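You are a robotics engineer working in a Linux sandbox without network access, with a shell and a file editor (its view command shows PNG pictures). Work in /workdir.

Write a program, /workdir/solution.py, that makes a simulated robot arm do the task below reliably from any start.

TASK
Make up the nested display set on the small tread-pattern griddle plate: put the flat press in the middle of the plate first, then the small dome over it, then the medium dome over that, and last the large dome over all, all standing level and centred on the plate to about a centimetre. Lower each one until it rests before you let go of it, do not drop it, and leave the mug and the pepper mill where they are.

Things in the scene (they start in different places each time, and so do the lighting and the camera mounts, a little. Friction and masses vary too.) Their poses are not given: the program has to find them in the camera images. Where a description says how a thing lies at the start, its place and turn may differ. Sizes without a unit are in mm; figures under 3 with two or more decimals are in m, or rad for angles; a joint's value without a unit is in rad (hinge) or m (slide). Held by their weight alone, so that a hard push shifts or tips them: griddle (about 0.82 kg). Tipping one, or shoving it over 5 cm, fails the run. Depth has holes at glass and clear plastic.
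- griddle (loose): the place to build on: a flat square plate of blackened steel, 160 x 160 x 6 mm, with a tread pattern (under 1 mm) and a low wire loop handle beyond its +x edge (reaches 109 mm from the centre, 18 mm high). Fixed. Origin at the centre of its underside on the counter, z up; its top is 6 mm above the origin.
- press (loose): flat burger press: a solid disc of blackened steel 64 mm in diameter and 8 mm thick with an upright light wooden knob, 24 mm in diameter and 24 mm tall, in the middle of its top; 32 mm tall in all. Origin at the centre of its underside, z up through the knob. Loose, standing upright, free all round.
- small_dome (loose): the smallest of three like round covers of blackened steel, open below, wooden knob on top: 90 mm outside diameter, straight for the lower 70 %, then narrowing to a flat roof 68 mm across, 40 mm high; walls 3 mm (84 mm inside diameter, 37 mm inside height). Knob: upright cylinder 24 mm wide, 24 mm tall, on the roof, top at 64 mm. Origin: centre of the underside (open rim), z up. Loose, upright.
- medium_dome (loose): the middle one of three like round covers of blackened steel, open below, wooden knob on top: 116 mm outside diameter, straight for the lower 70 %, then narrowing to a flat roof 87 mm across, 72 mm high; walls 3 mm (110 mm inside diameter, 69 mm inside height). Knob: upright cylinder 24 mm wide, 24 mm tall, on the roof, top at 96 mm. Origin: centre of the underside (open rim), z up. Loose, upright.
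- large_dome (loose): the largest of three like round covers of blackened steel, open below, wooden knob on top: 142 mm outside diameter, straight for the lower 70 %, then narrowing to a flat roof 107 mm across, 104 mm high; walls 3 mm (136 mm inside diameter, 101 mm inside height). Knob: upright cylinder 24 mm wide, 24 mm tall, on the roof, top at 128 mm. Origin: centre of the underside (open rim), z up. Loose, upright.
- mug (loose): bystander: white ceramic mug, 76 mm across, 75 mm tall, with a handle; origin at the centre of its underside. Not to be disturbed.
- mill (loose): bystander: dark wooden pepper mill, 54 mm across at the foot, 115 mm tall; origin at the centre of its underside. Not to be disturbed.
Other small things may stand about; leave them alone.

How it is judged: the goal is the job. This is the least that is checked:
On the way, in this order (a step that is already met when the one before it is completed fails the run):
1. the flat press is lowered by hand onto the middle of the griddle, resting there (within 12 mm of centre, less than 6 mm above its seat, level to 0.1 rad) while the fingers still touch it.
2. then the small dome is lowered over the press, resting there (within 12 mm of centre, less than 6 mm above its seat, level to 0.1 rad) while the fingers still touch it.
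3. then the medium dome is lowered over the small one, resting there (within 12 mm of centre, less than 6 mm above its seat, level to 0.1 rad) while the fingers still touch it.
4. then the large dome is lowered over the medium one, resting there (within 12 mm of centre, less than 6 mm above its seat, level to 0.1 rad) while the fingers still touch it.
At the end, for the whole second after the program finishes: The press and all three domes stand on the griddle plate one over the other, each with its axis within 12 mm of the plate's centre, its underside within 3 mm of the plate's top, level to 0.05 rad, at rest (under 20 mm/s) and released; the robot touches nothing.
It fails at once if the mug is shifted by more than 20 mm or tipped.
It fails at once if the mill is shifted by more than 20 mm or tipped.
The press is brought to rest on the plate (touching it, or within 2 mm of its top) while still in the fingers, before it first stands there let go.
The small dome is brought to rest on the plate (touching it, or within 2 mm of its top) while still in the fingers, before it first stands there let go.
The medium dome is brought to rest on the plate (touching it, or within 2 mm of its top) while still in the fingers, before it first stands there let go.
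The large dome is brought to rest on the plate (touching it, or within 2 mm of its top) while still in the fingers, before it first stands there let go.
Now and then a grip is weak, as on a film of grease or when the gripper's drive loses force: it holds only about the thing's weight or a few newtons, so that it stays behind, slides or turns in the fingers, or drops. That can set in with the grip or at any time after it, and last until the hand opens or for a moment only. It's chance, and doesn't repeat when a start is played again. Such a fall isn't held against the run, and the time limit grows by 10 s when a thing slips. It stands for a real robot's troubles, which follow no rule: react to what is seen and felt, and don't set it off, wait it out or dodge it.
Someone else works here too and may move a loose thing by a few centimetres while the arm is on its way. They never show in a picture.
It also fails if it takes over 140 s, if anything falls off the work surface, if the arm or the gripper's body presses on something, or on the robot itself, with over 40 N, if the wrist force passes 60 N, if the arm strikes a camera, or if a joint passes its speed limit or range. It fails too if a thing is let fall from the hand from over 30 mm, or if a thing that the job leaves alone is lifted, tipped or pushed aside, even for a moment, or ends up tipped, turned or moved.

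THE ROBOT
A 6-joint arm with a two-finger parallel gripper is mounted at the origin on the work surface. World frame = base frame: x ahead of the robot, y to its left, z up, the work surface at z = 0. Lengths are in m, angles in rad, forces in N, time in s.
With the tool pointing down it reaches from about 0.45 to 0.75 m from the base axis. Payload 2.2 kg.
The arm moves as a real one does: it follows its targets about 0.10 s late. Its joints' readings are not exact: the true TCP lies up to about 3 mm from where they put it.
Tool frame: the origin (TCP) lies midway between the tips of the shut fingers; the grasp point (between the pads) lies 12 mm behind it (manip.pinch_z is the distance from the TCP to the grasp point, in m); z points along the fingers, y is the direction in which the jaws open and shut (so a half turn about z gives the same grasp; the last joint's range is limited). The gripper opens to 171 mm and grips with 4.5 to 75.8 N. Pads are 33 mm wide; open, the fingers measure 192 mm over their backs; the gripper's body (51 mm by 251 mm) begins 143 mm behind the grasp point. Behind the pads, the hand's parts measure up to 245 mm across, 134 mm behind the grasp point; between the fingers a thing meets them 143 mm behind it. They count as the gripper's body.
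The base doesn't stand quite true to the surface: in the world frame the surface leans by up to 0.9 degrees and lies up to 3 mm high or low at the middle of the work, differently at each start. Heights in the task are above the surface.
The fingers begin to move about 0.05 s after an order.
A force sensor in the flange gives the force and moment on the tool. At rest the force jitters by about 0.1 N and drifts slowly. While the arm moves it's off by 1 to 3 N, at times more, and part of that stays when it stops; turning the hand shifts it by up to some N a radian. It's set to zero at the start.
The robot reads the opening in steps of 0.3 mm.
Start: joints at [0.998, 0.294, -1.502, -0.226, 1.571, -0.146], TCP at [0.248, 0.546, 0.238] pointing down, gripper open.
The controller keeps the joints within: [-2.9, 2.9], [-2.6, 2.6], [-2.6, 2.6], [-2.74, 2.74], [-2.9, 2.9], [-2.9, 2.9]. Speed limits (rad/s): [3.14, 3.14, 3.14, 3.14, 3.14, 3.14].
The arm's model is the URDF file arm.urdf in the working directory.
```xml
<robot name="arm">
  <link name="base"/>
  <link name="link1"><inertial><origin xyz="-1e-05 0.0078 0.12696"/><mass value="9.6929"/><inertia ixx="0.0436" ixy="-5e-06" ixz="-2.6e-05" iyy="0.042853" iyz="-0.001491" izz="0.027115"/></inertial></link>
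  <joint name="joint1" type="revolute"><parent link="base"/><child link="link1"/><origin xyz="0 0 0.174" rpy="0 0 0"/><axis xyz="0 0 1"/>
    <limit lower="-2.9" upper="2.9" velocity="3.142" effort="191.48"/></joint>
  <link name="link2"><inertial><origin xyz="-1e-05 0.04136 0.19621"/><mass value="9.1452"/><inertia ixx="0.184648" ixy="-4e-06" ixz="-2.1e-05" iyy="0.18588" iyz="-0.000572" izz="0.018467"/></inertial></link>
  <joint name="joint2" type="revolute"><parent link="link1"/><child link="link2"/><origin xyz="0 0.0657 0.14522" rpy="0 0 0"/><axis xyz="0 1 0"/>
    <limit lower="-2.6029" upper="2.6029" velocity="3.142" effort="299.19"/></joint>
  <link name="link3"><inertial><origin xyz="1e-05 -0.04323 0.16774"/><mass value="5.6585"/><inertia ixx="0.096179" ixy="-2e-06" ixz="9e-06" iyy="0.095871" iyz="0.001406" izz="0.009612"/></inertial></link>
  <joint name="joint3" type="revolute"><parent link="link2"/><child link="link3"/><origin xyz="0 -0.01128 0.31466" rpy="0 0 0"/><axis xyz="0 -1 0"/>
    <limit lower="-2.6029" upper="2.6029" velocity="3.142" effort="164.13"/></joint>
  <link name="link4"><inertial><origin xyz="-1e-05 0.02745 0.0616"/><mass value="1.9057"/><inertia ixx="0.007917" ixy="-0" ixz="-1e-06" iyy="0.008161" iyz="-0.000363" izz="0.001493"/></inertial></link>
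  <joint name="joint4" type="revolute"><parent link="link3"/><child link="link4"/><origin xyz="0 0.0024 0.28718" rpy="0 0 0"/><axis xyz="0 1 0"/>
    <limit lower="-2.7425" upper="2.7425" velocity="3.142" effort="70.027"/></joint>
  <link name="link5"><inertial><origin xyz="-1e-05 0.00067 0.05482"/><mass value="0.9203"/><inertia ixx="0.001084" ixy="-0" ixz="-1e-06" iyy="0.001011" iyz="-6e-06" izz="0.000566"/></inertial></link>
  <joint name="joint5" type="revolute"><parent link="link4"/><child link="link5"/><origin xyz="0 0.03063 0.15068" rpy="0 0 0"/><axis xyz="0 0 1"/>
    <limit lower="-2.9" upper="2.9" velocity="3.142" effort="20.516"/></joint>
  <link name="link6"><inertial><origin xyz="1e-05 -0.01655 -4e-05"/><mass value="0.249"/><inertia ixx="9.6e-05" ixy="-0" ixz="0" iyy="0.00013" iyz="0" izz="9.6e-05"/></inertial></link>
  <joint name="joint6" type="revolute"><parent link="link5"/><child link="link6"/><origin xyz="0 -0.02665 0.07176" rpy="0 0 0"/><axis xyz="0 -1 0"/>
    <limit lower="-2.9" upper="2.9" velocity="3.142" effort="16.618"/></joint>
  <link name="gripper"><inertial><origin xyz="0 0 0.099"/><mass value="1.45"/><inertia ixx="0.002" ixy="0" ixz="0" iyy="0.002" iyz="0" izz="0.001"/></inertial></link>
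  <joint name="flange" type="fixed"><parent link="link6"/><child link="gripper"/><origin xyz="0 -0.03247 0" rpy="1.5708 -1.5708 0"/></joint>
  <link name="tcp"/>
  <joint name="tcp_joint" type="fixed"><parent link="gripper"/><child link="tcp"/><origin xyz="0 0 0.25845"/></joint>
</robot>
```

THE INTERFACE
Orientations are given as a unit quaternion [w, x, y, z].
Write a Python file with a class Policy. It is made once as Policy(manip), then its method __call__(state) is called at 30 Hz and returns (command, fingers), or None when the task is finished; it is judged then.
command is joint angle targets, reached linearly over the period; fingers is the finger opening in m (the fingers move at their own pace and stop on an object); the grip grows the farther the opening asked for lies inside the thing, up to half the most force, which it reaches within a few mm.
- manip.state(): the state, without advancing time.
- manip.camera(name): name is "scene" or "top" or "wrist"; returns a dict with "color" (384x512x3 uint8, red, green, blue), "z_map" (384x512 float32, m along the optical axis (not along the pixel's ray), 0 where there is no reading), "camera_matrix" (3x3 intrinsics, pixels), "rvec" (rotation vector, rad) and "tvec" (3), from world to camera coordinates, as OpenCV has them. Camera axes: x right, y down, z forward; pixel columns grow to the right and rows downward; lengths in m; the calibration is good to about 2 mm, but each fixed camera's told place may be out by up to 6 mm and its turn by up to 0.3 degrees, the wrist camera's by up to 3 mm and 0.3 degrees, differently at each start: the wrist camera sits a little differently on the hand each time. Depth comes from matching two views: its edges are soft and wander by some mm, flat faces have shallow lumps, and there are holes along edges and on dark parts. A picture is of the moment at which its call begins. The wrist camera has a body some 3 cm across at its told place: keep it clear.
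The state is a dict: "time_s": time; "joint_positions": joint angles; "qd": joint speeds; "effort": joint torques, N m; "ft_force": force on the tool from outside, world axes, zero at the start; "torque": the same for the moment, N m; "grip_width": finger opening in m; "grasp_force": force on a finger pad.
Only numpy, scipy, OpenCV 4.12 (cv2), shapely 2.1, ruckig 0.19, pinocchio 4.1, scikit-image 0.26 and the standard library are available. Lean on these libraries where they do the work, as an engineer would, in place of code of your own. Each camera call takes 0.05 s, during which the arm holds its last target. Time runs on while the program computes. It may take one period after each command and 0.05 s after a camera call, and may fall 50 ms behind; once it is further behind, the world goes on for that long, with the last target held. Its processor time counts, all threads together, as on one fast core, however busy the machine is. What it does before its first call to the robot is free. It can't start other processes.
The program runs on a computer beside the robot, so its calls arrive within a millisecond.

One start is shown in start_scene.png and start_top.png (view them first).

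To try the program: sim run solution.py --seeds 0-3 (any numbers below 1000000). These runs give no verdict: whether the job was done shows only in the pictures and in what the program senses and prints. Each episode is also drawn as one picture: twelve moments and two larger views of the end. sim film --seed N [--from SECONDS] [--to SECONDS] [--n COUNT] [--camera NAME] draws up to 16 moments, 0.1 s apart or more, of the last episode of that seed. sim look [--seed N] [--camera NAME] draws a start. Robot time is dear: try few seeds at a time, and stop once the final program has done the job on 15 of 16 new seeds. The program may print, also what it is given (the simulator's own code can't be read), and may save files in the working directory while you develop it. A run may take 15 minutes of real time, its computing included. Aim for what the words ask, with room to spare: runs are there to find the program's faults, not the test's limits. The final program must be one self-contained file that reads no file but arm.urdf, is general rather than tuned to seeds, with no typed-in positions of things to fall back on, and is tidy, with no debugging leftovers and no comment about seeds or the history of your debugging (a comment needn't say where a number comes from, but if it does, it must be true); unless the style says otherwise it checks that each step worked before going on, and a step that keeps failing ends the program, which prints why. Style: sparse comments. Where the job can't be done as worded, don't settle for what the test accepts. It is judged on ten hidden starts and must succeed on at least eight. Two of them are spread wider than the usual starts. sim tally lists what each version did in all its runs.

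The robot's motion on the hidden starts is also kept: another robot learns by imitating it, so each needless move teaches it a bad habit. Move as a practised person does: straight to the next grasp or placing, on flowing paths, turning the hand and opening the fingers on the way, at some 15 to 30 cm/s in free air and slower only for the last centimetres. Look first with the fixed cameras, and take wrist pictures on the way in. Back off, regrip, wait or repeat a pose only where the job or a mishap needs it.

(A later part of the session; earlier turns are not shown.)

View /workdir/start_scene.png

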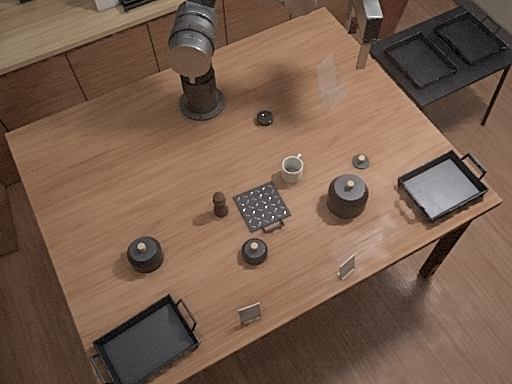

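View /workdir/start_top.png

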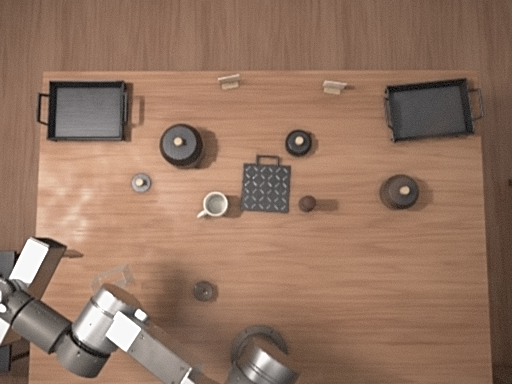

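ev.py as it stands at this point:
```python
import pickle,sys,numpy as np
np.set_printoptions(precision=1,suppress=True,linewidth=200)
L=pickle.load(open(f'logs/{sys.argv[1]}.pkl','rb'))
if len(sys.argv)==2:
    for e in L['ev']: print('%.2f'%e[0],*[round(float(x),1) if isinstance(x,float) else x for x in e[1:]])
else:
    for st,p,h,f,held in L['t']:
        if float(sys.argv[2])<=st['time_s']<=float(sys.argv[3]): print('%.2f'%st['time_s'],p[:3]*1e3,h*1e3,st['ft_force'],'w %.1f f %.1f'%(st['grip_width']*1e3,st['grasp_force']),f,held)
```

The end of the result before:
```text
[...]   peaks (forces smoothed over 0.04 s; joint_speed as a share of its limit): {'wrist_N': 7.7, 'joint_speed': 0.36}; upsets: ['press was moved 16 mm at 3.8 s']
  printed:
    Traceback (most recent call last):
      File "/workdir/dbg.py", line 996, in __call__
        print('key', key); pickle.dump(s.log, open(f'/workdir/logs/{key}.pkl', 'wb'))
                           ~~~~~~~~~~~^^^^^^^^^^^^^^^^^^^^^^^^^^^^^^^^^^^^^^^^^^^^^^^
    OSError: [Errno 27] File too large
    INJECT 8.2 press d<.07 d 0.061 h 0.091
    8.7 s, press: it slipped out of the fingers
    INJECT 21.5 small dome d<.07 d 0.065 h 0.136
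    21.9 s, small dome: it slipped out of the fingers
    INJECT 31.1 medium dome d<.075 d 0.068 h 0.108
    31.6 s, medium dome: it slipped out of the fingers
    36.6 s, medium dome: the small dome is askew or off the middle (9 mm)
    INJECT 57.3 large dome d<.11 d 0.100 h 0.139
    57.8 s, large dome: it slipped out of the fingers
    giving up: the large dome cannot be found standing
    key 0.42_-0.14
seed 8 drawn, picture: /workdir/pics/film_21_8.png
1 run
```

View /workdir/pics/film_20_2.png

View /workdir/pics/film_21_8.png

```bash
cd /workdir; wc -l solution.py; ls -la logs | head -20; python ev.py 0.65_0.28; python ev.py 0.65_0.28 4.3 5.4
```

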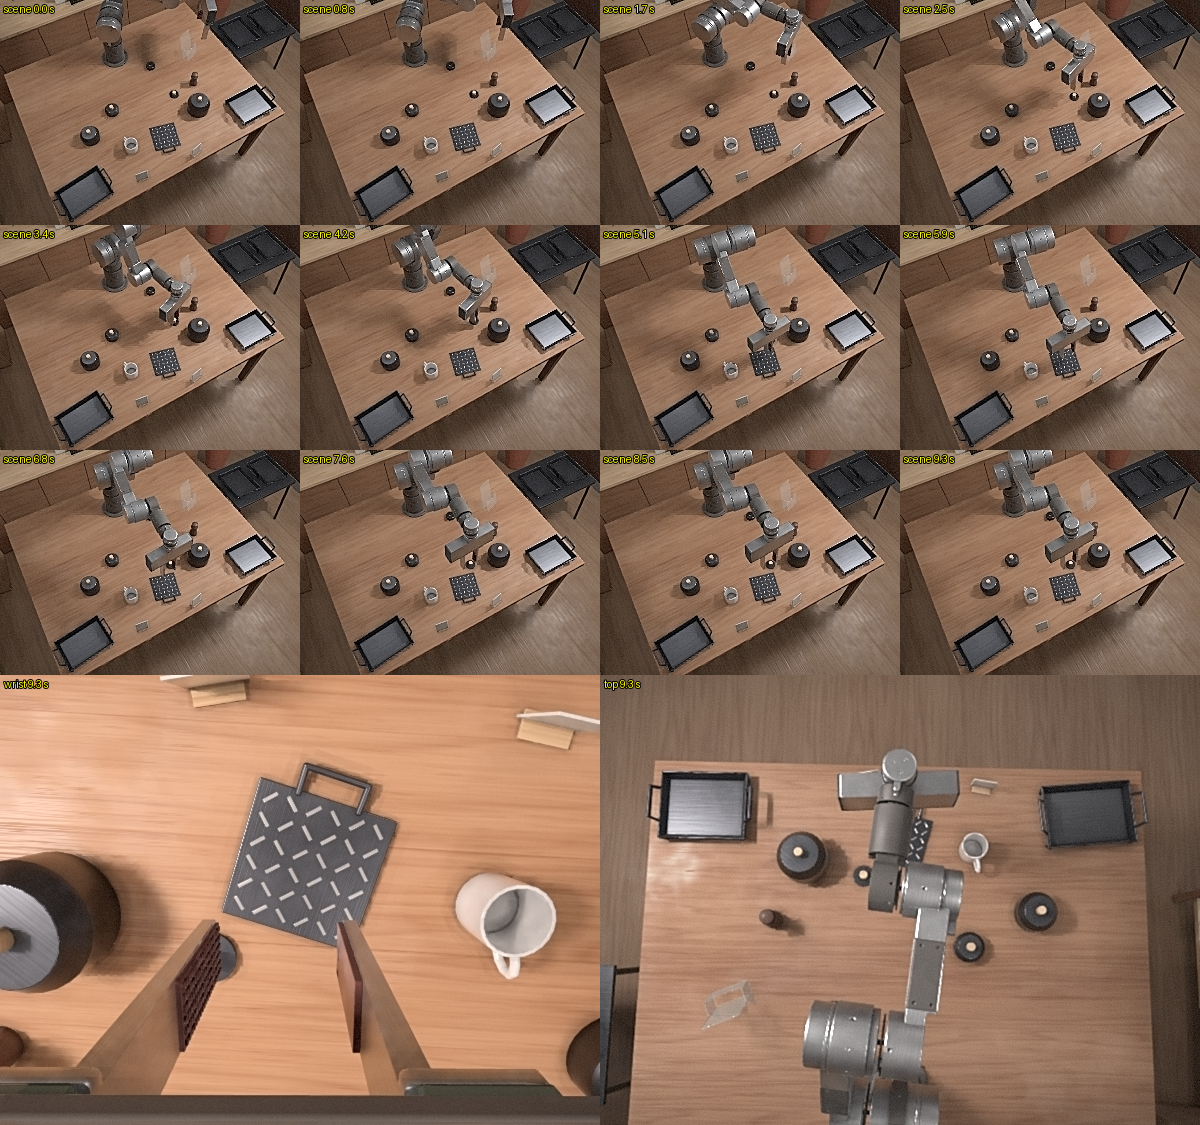

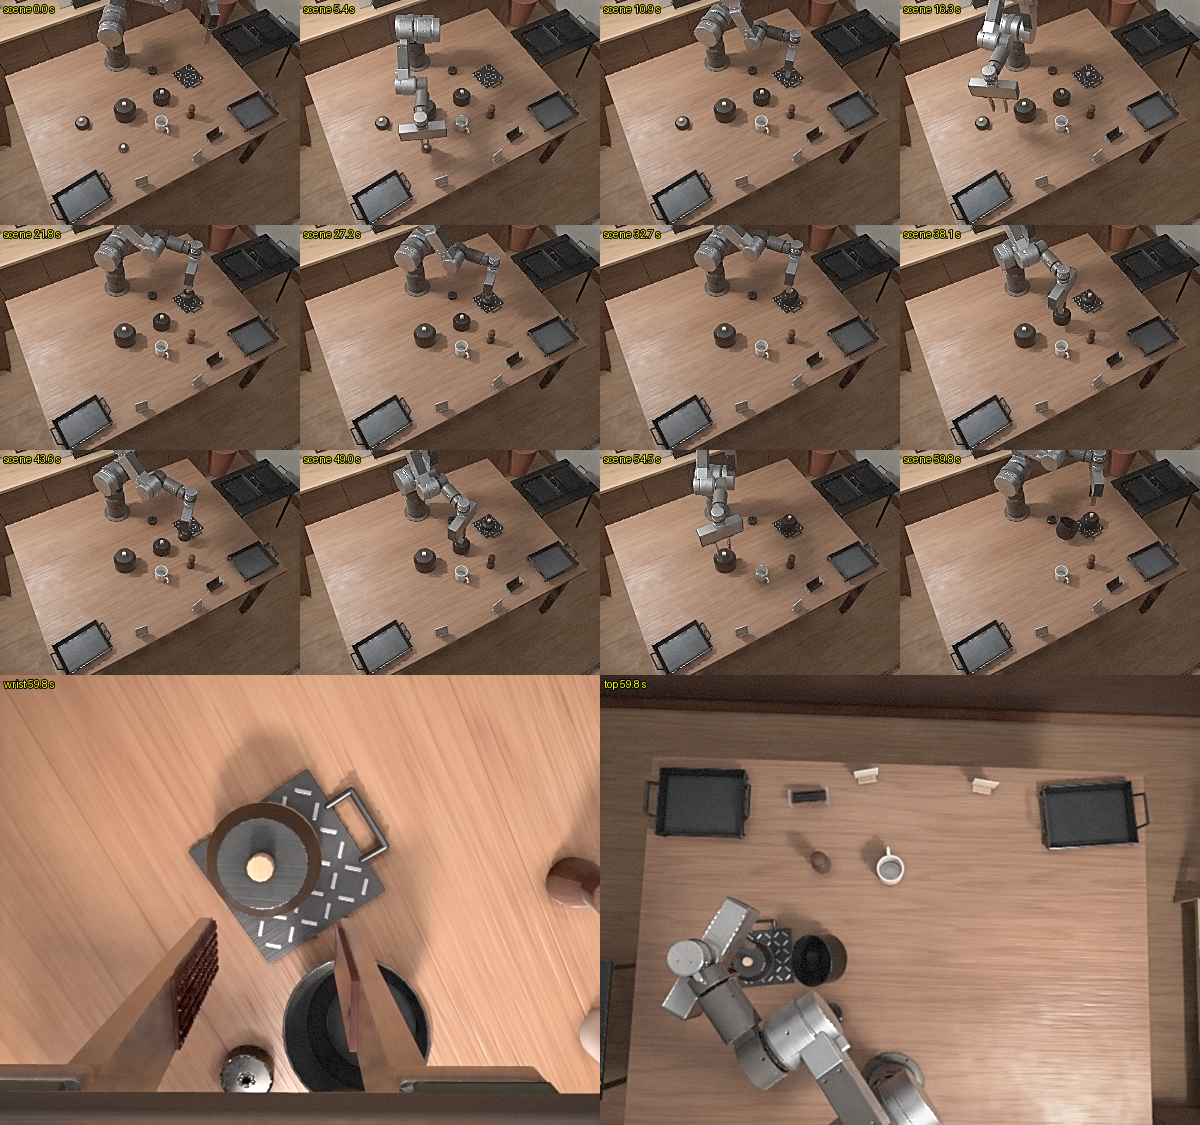

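```text
963 solution.py
total 409696
drwxr-xr-x 2 agent agent     4096 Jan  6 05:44 .
drwxr-xr-x 5 agent agent     4096 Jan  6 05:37 ..
-rw-r--r-- 1 agent agent 34854722 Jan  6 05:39 0.41_0.11.pkl
-rw-r--r-- 1 agent agent 67108864 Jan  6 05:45 0.42_-0.14.pkl
-rw-r--r-- 1 agent agent 36195183 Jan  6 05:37 0.43_-0.27.pkl
-rw-r--r-- 1 agent agent 36212613 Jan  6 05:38 0.47_-0.35.pkl
-rw-r--r-- 1 agent agent 37628541 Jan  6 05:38 0.52_0.12.pkl
-rw-r--r-- 1 agent agent 39014974 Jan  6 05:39 0.53_-0.15.pkl
-rw-r--r-- 1 agent agent 37594996 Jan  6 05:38 0.57_-0.22.pkl
-rw-r--r-- 1 agent agent 40359854 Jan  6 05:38 0.64_0.28.pkl
-rw-r--r-- 1 agent agent 15264966 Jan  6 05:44 0.65_0.28.pkl
-rw-r--r-- 1 agent agent 37568602 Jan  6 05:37 0.66_0.19.pkl
-rw-r--r-- 1 agent agent 37698118 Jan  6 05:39 0.67_-0.16.pkl
2.27 piece press True [494.2 189.1   4.7] [  2.2 -14.9  -3.3] [0. 0.] offplate [-225.8  189.1] -9.3
2.58 piece press True [493.7 190.1   4.6] [-0.5  1.  -0.1] [0. 0.] offplate [-226.3  190.1] -9.4
4.88 held False [0. 0. 5.] [-0. -0.]
4.88 plate True [ 712.8  -10.3 -255.1] [ -7.2 -10.3  59.1]
4.32 [550.7 142.2  54. ] [524.5 164.9  54.9] [-1.4  0.  -1.6] w 23.1 f 37.9 0.012 press
4.35 [557.7 136.3  54. ] [530.7 159.5  55. ] [-2.5  0.1 -2.7] w 23.1 f 37.9 0.012 press
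4.38 [564.7 130.4  54. ] [537.1 153.8  54.7] [-2.8 -0.6 -2.8] w 23.1 f 37.9 0.012 press
4.42 [571.7 124.5  54. ] [543.5 147.8  54.1] [-4.1 -1.6 -3.3] w 23.1 f 37.9 0.012 press
4.45 [578.8 118.6  54. ] [550.2 141.8  53.6] [-1.3  0.7 -3.5] w 23.1 f 37.9 0.012 press
4.48 [585.8 112.7  54. ] [556.9 135.8  53.2] [-3.   0.1 -2.3] w 23.1 f 37.9 0.012 press
4.52 [592.8 106.8  54. ] [563.9 129.9  53. ] [-3.  -0.5 -0.5] w 23.1 f 37.9 0.012 press
4.55 [599.8 100.9  54. ] [570.8 123.9  52.8] [-1.5 -0.3 -3.5] w 23.1 f 37.9 0.012 press
4.58 [606.8  95.   54. ] [577.8 118.   52.7] [-1.8 -0.8 -3. ] w 23.7 f 6.0 0.012 press
4.62 [613.9  89.1  54. ] [585.1 112.2  52.9] [-1.3 -2.   1.5] w 25.0 f 0.0 0.012 press
4.65 [620.9  83.2  54. ] [592.7 106.3  53.3] [-1.4 -2.4  1.5] w 25.6 f 0.0 0.012 press
4.68 [627.9  77.3  54. ] [600.  100.4  53.6] [-2.  -1.9  2.5] w 25.8 f 0.0 0.012 press
4.72 [634.9  71.4  54. ] [607.1  94.5  53.6] [-0.4 -1.6  2.1] w 25.8 f 0.0 0.012 press
4.75 [642.   65.5  54. ] [614.   88.6  53.4] [-1.  -1.1 -0.1] w 25.8 f 0.0 0.012 press
4.78 [649.   59.6  54. ] [620.8  82.8  53.2] [-1.3 -0.6 -0.2] w 26.1 f 0.0 0.012 press
4.82 [656.   53.7  54. ] [627.7  76.9  53. ] [-0.3  0.8 -0. ] w 26.1 f 0.0 0.012 press
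4.85 [666.5  44.9  54. ] [634.7  71.   52.9] [-1.2  0.  -1.1] w 25.6 f 0.0 0.012 press
4.88 [676.9  36.1  54. ] [641.7  65.1  52.8] [-0.  -2.   1.3] w 23.1 f 0.0 0.012 press
4.97 [683.7  30.3  53.9] [659.9  49.8  52.7] [ 1.5 -3.2  0.4] w 15.1 f 0.0 0.066 None
5.00 [690.3  24.6  54. ] [664.4  44.5  52.4] [-4.7 -4.1 -3.1] w 13.4 f 0.0 0.066 None
5.03 [696.4  19.6  54.5] [669.7  41.2  52. ] [-3.6 -0.1 -1.5] w 13.4 f 0.0 0.066 None
5.07 [701.5  15.5  55.5] [675.6  37.3  51.6] [-2.7  1.4 -1.3] w 15.9 f 0.0 0.066 None
5.10 [705.3  12.8  57. ] [682.2  31.7  51.5] [-0.6 -1.  -2.6] w 19.1 f 0.0 0.066 None
5.13 [707.7  11.3  59.2] [688.8  25.3  51.8] [-1.2 -3.2 -0.5] w 22.9 f 0.0 0.066 None
5.17 [708.9  10.8  61.9] [694.6  19.4  52.2] [-0.8 -3.6 -1.4] w 26.9 f 0.0 0.066 None
5.20 [709.3  10.7  64.8] [699.1  15.   52.7] [ 0.1 -3.7 -1.9] w 30.9 f 0.0 0.066 None
5.23 [709.4  10.7  67.9] [702.2  12.3  53.5] [ 0.1 -2.9 -1.5] w 35.2 f 0.0 0.066 None
5.27 [709.4  10.7  71. ] [704.1  10.9  54.9] [ 0.2 -2.7 -1.4] w 39.3 f 0.0 0.066 None
5.30 [709.4  10.7  74. ] [705.1  10.5  57.1] [-1.3 -1.3 -2.1] w 43.6 f 0.0 0.066 None
5.33 [709.4  10.7  76.6] [705.7  10.7  59.9] [-1.  -1.5 -1.7] w 47.9 f 0.0 0.066 None
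5.37 [709.4  10.7  78.8] [705.9  11.2  63.1] [-2.   0.2 -1.8] w 51.9 f 0.0 0.066 None
5.40 [709.4  10.7  80.4] [706.3  11.4  66.9] [-1.9  0.4 -0.7] w 56.2 f 0.0 0.066 None
```

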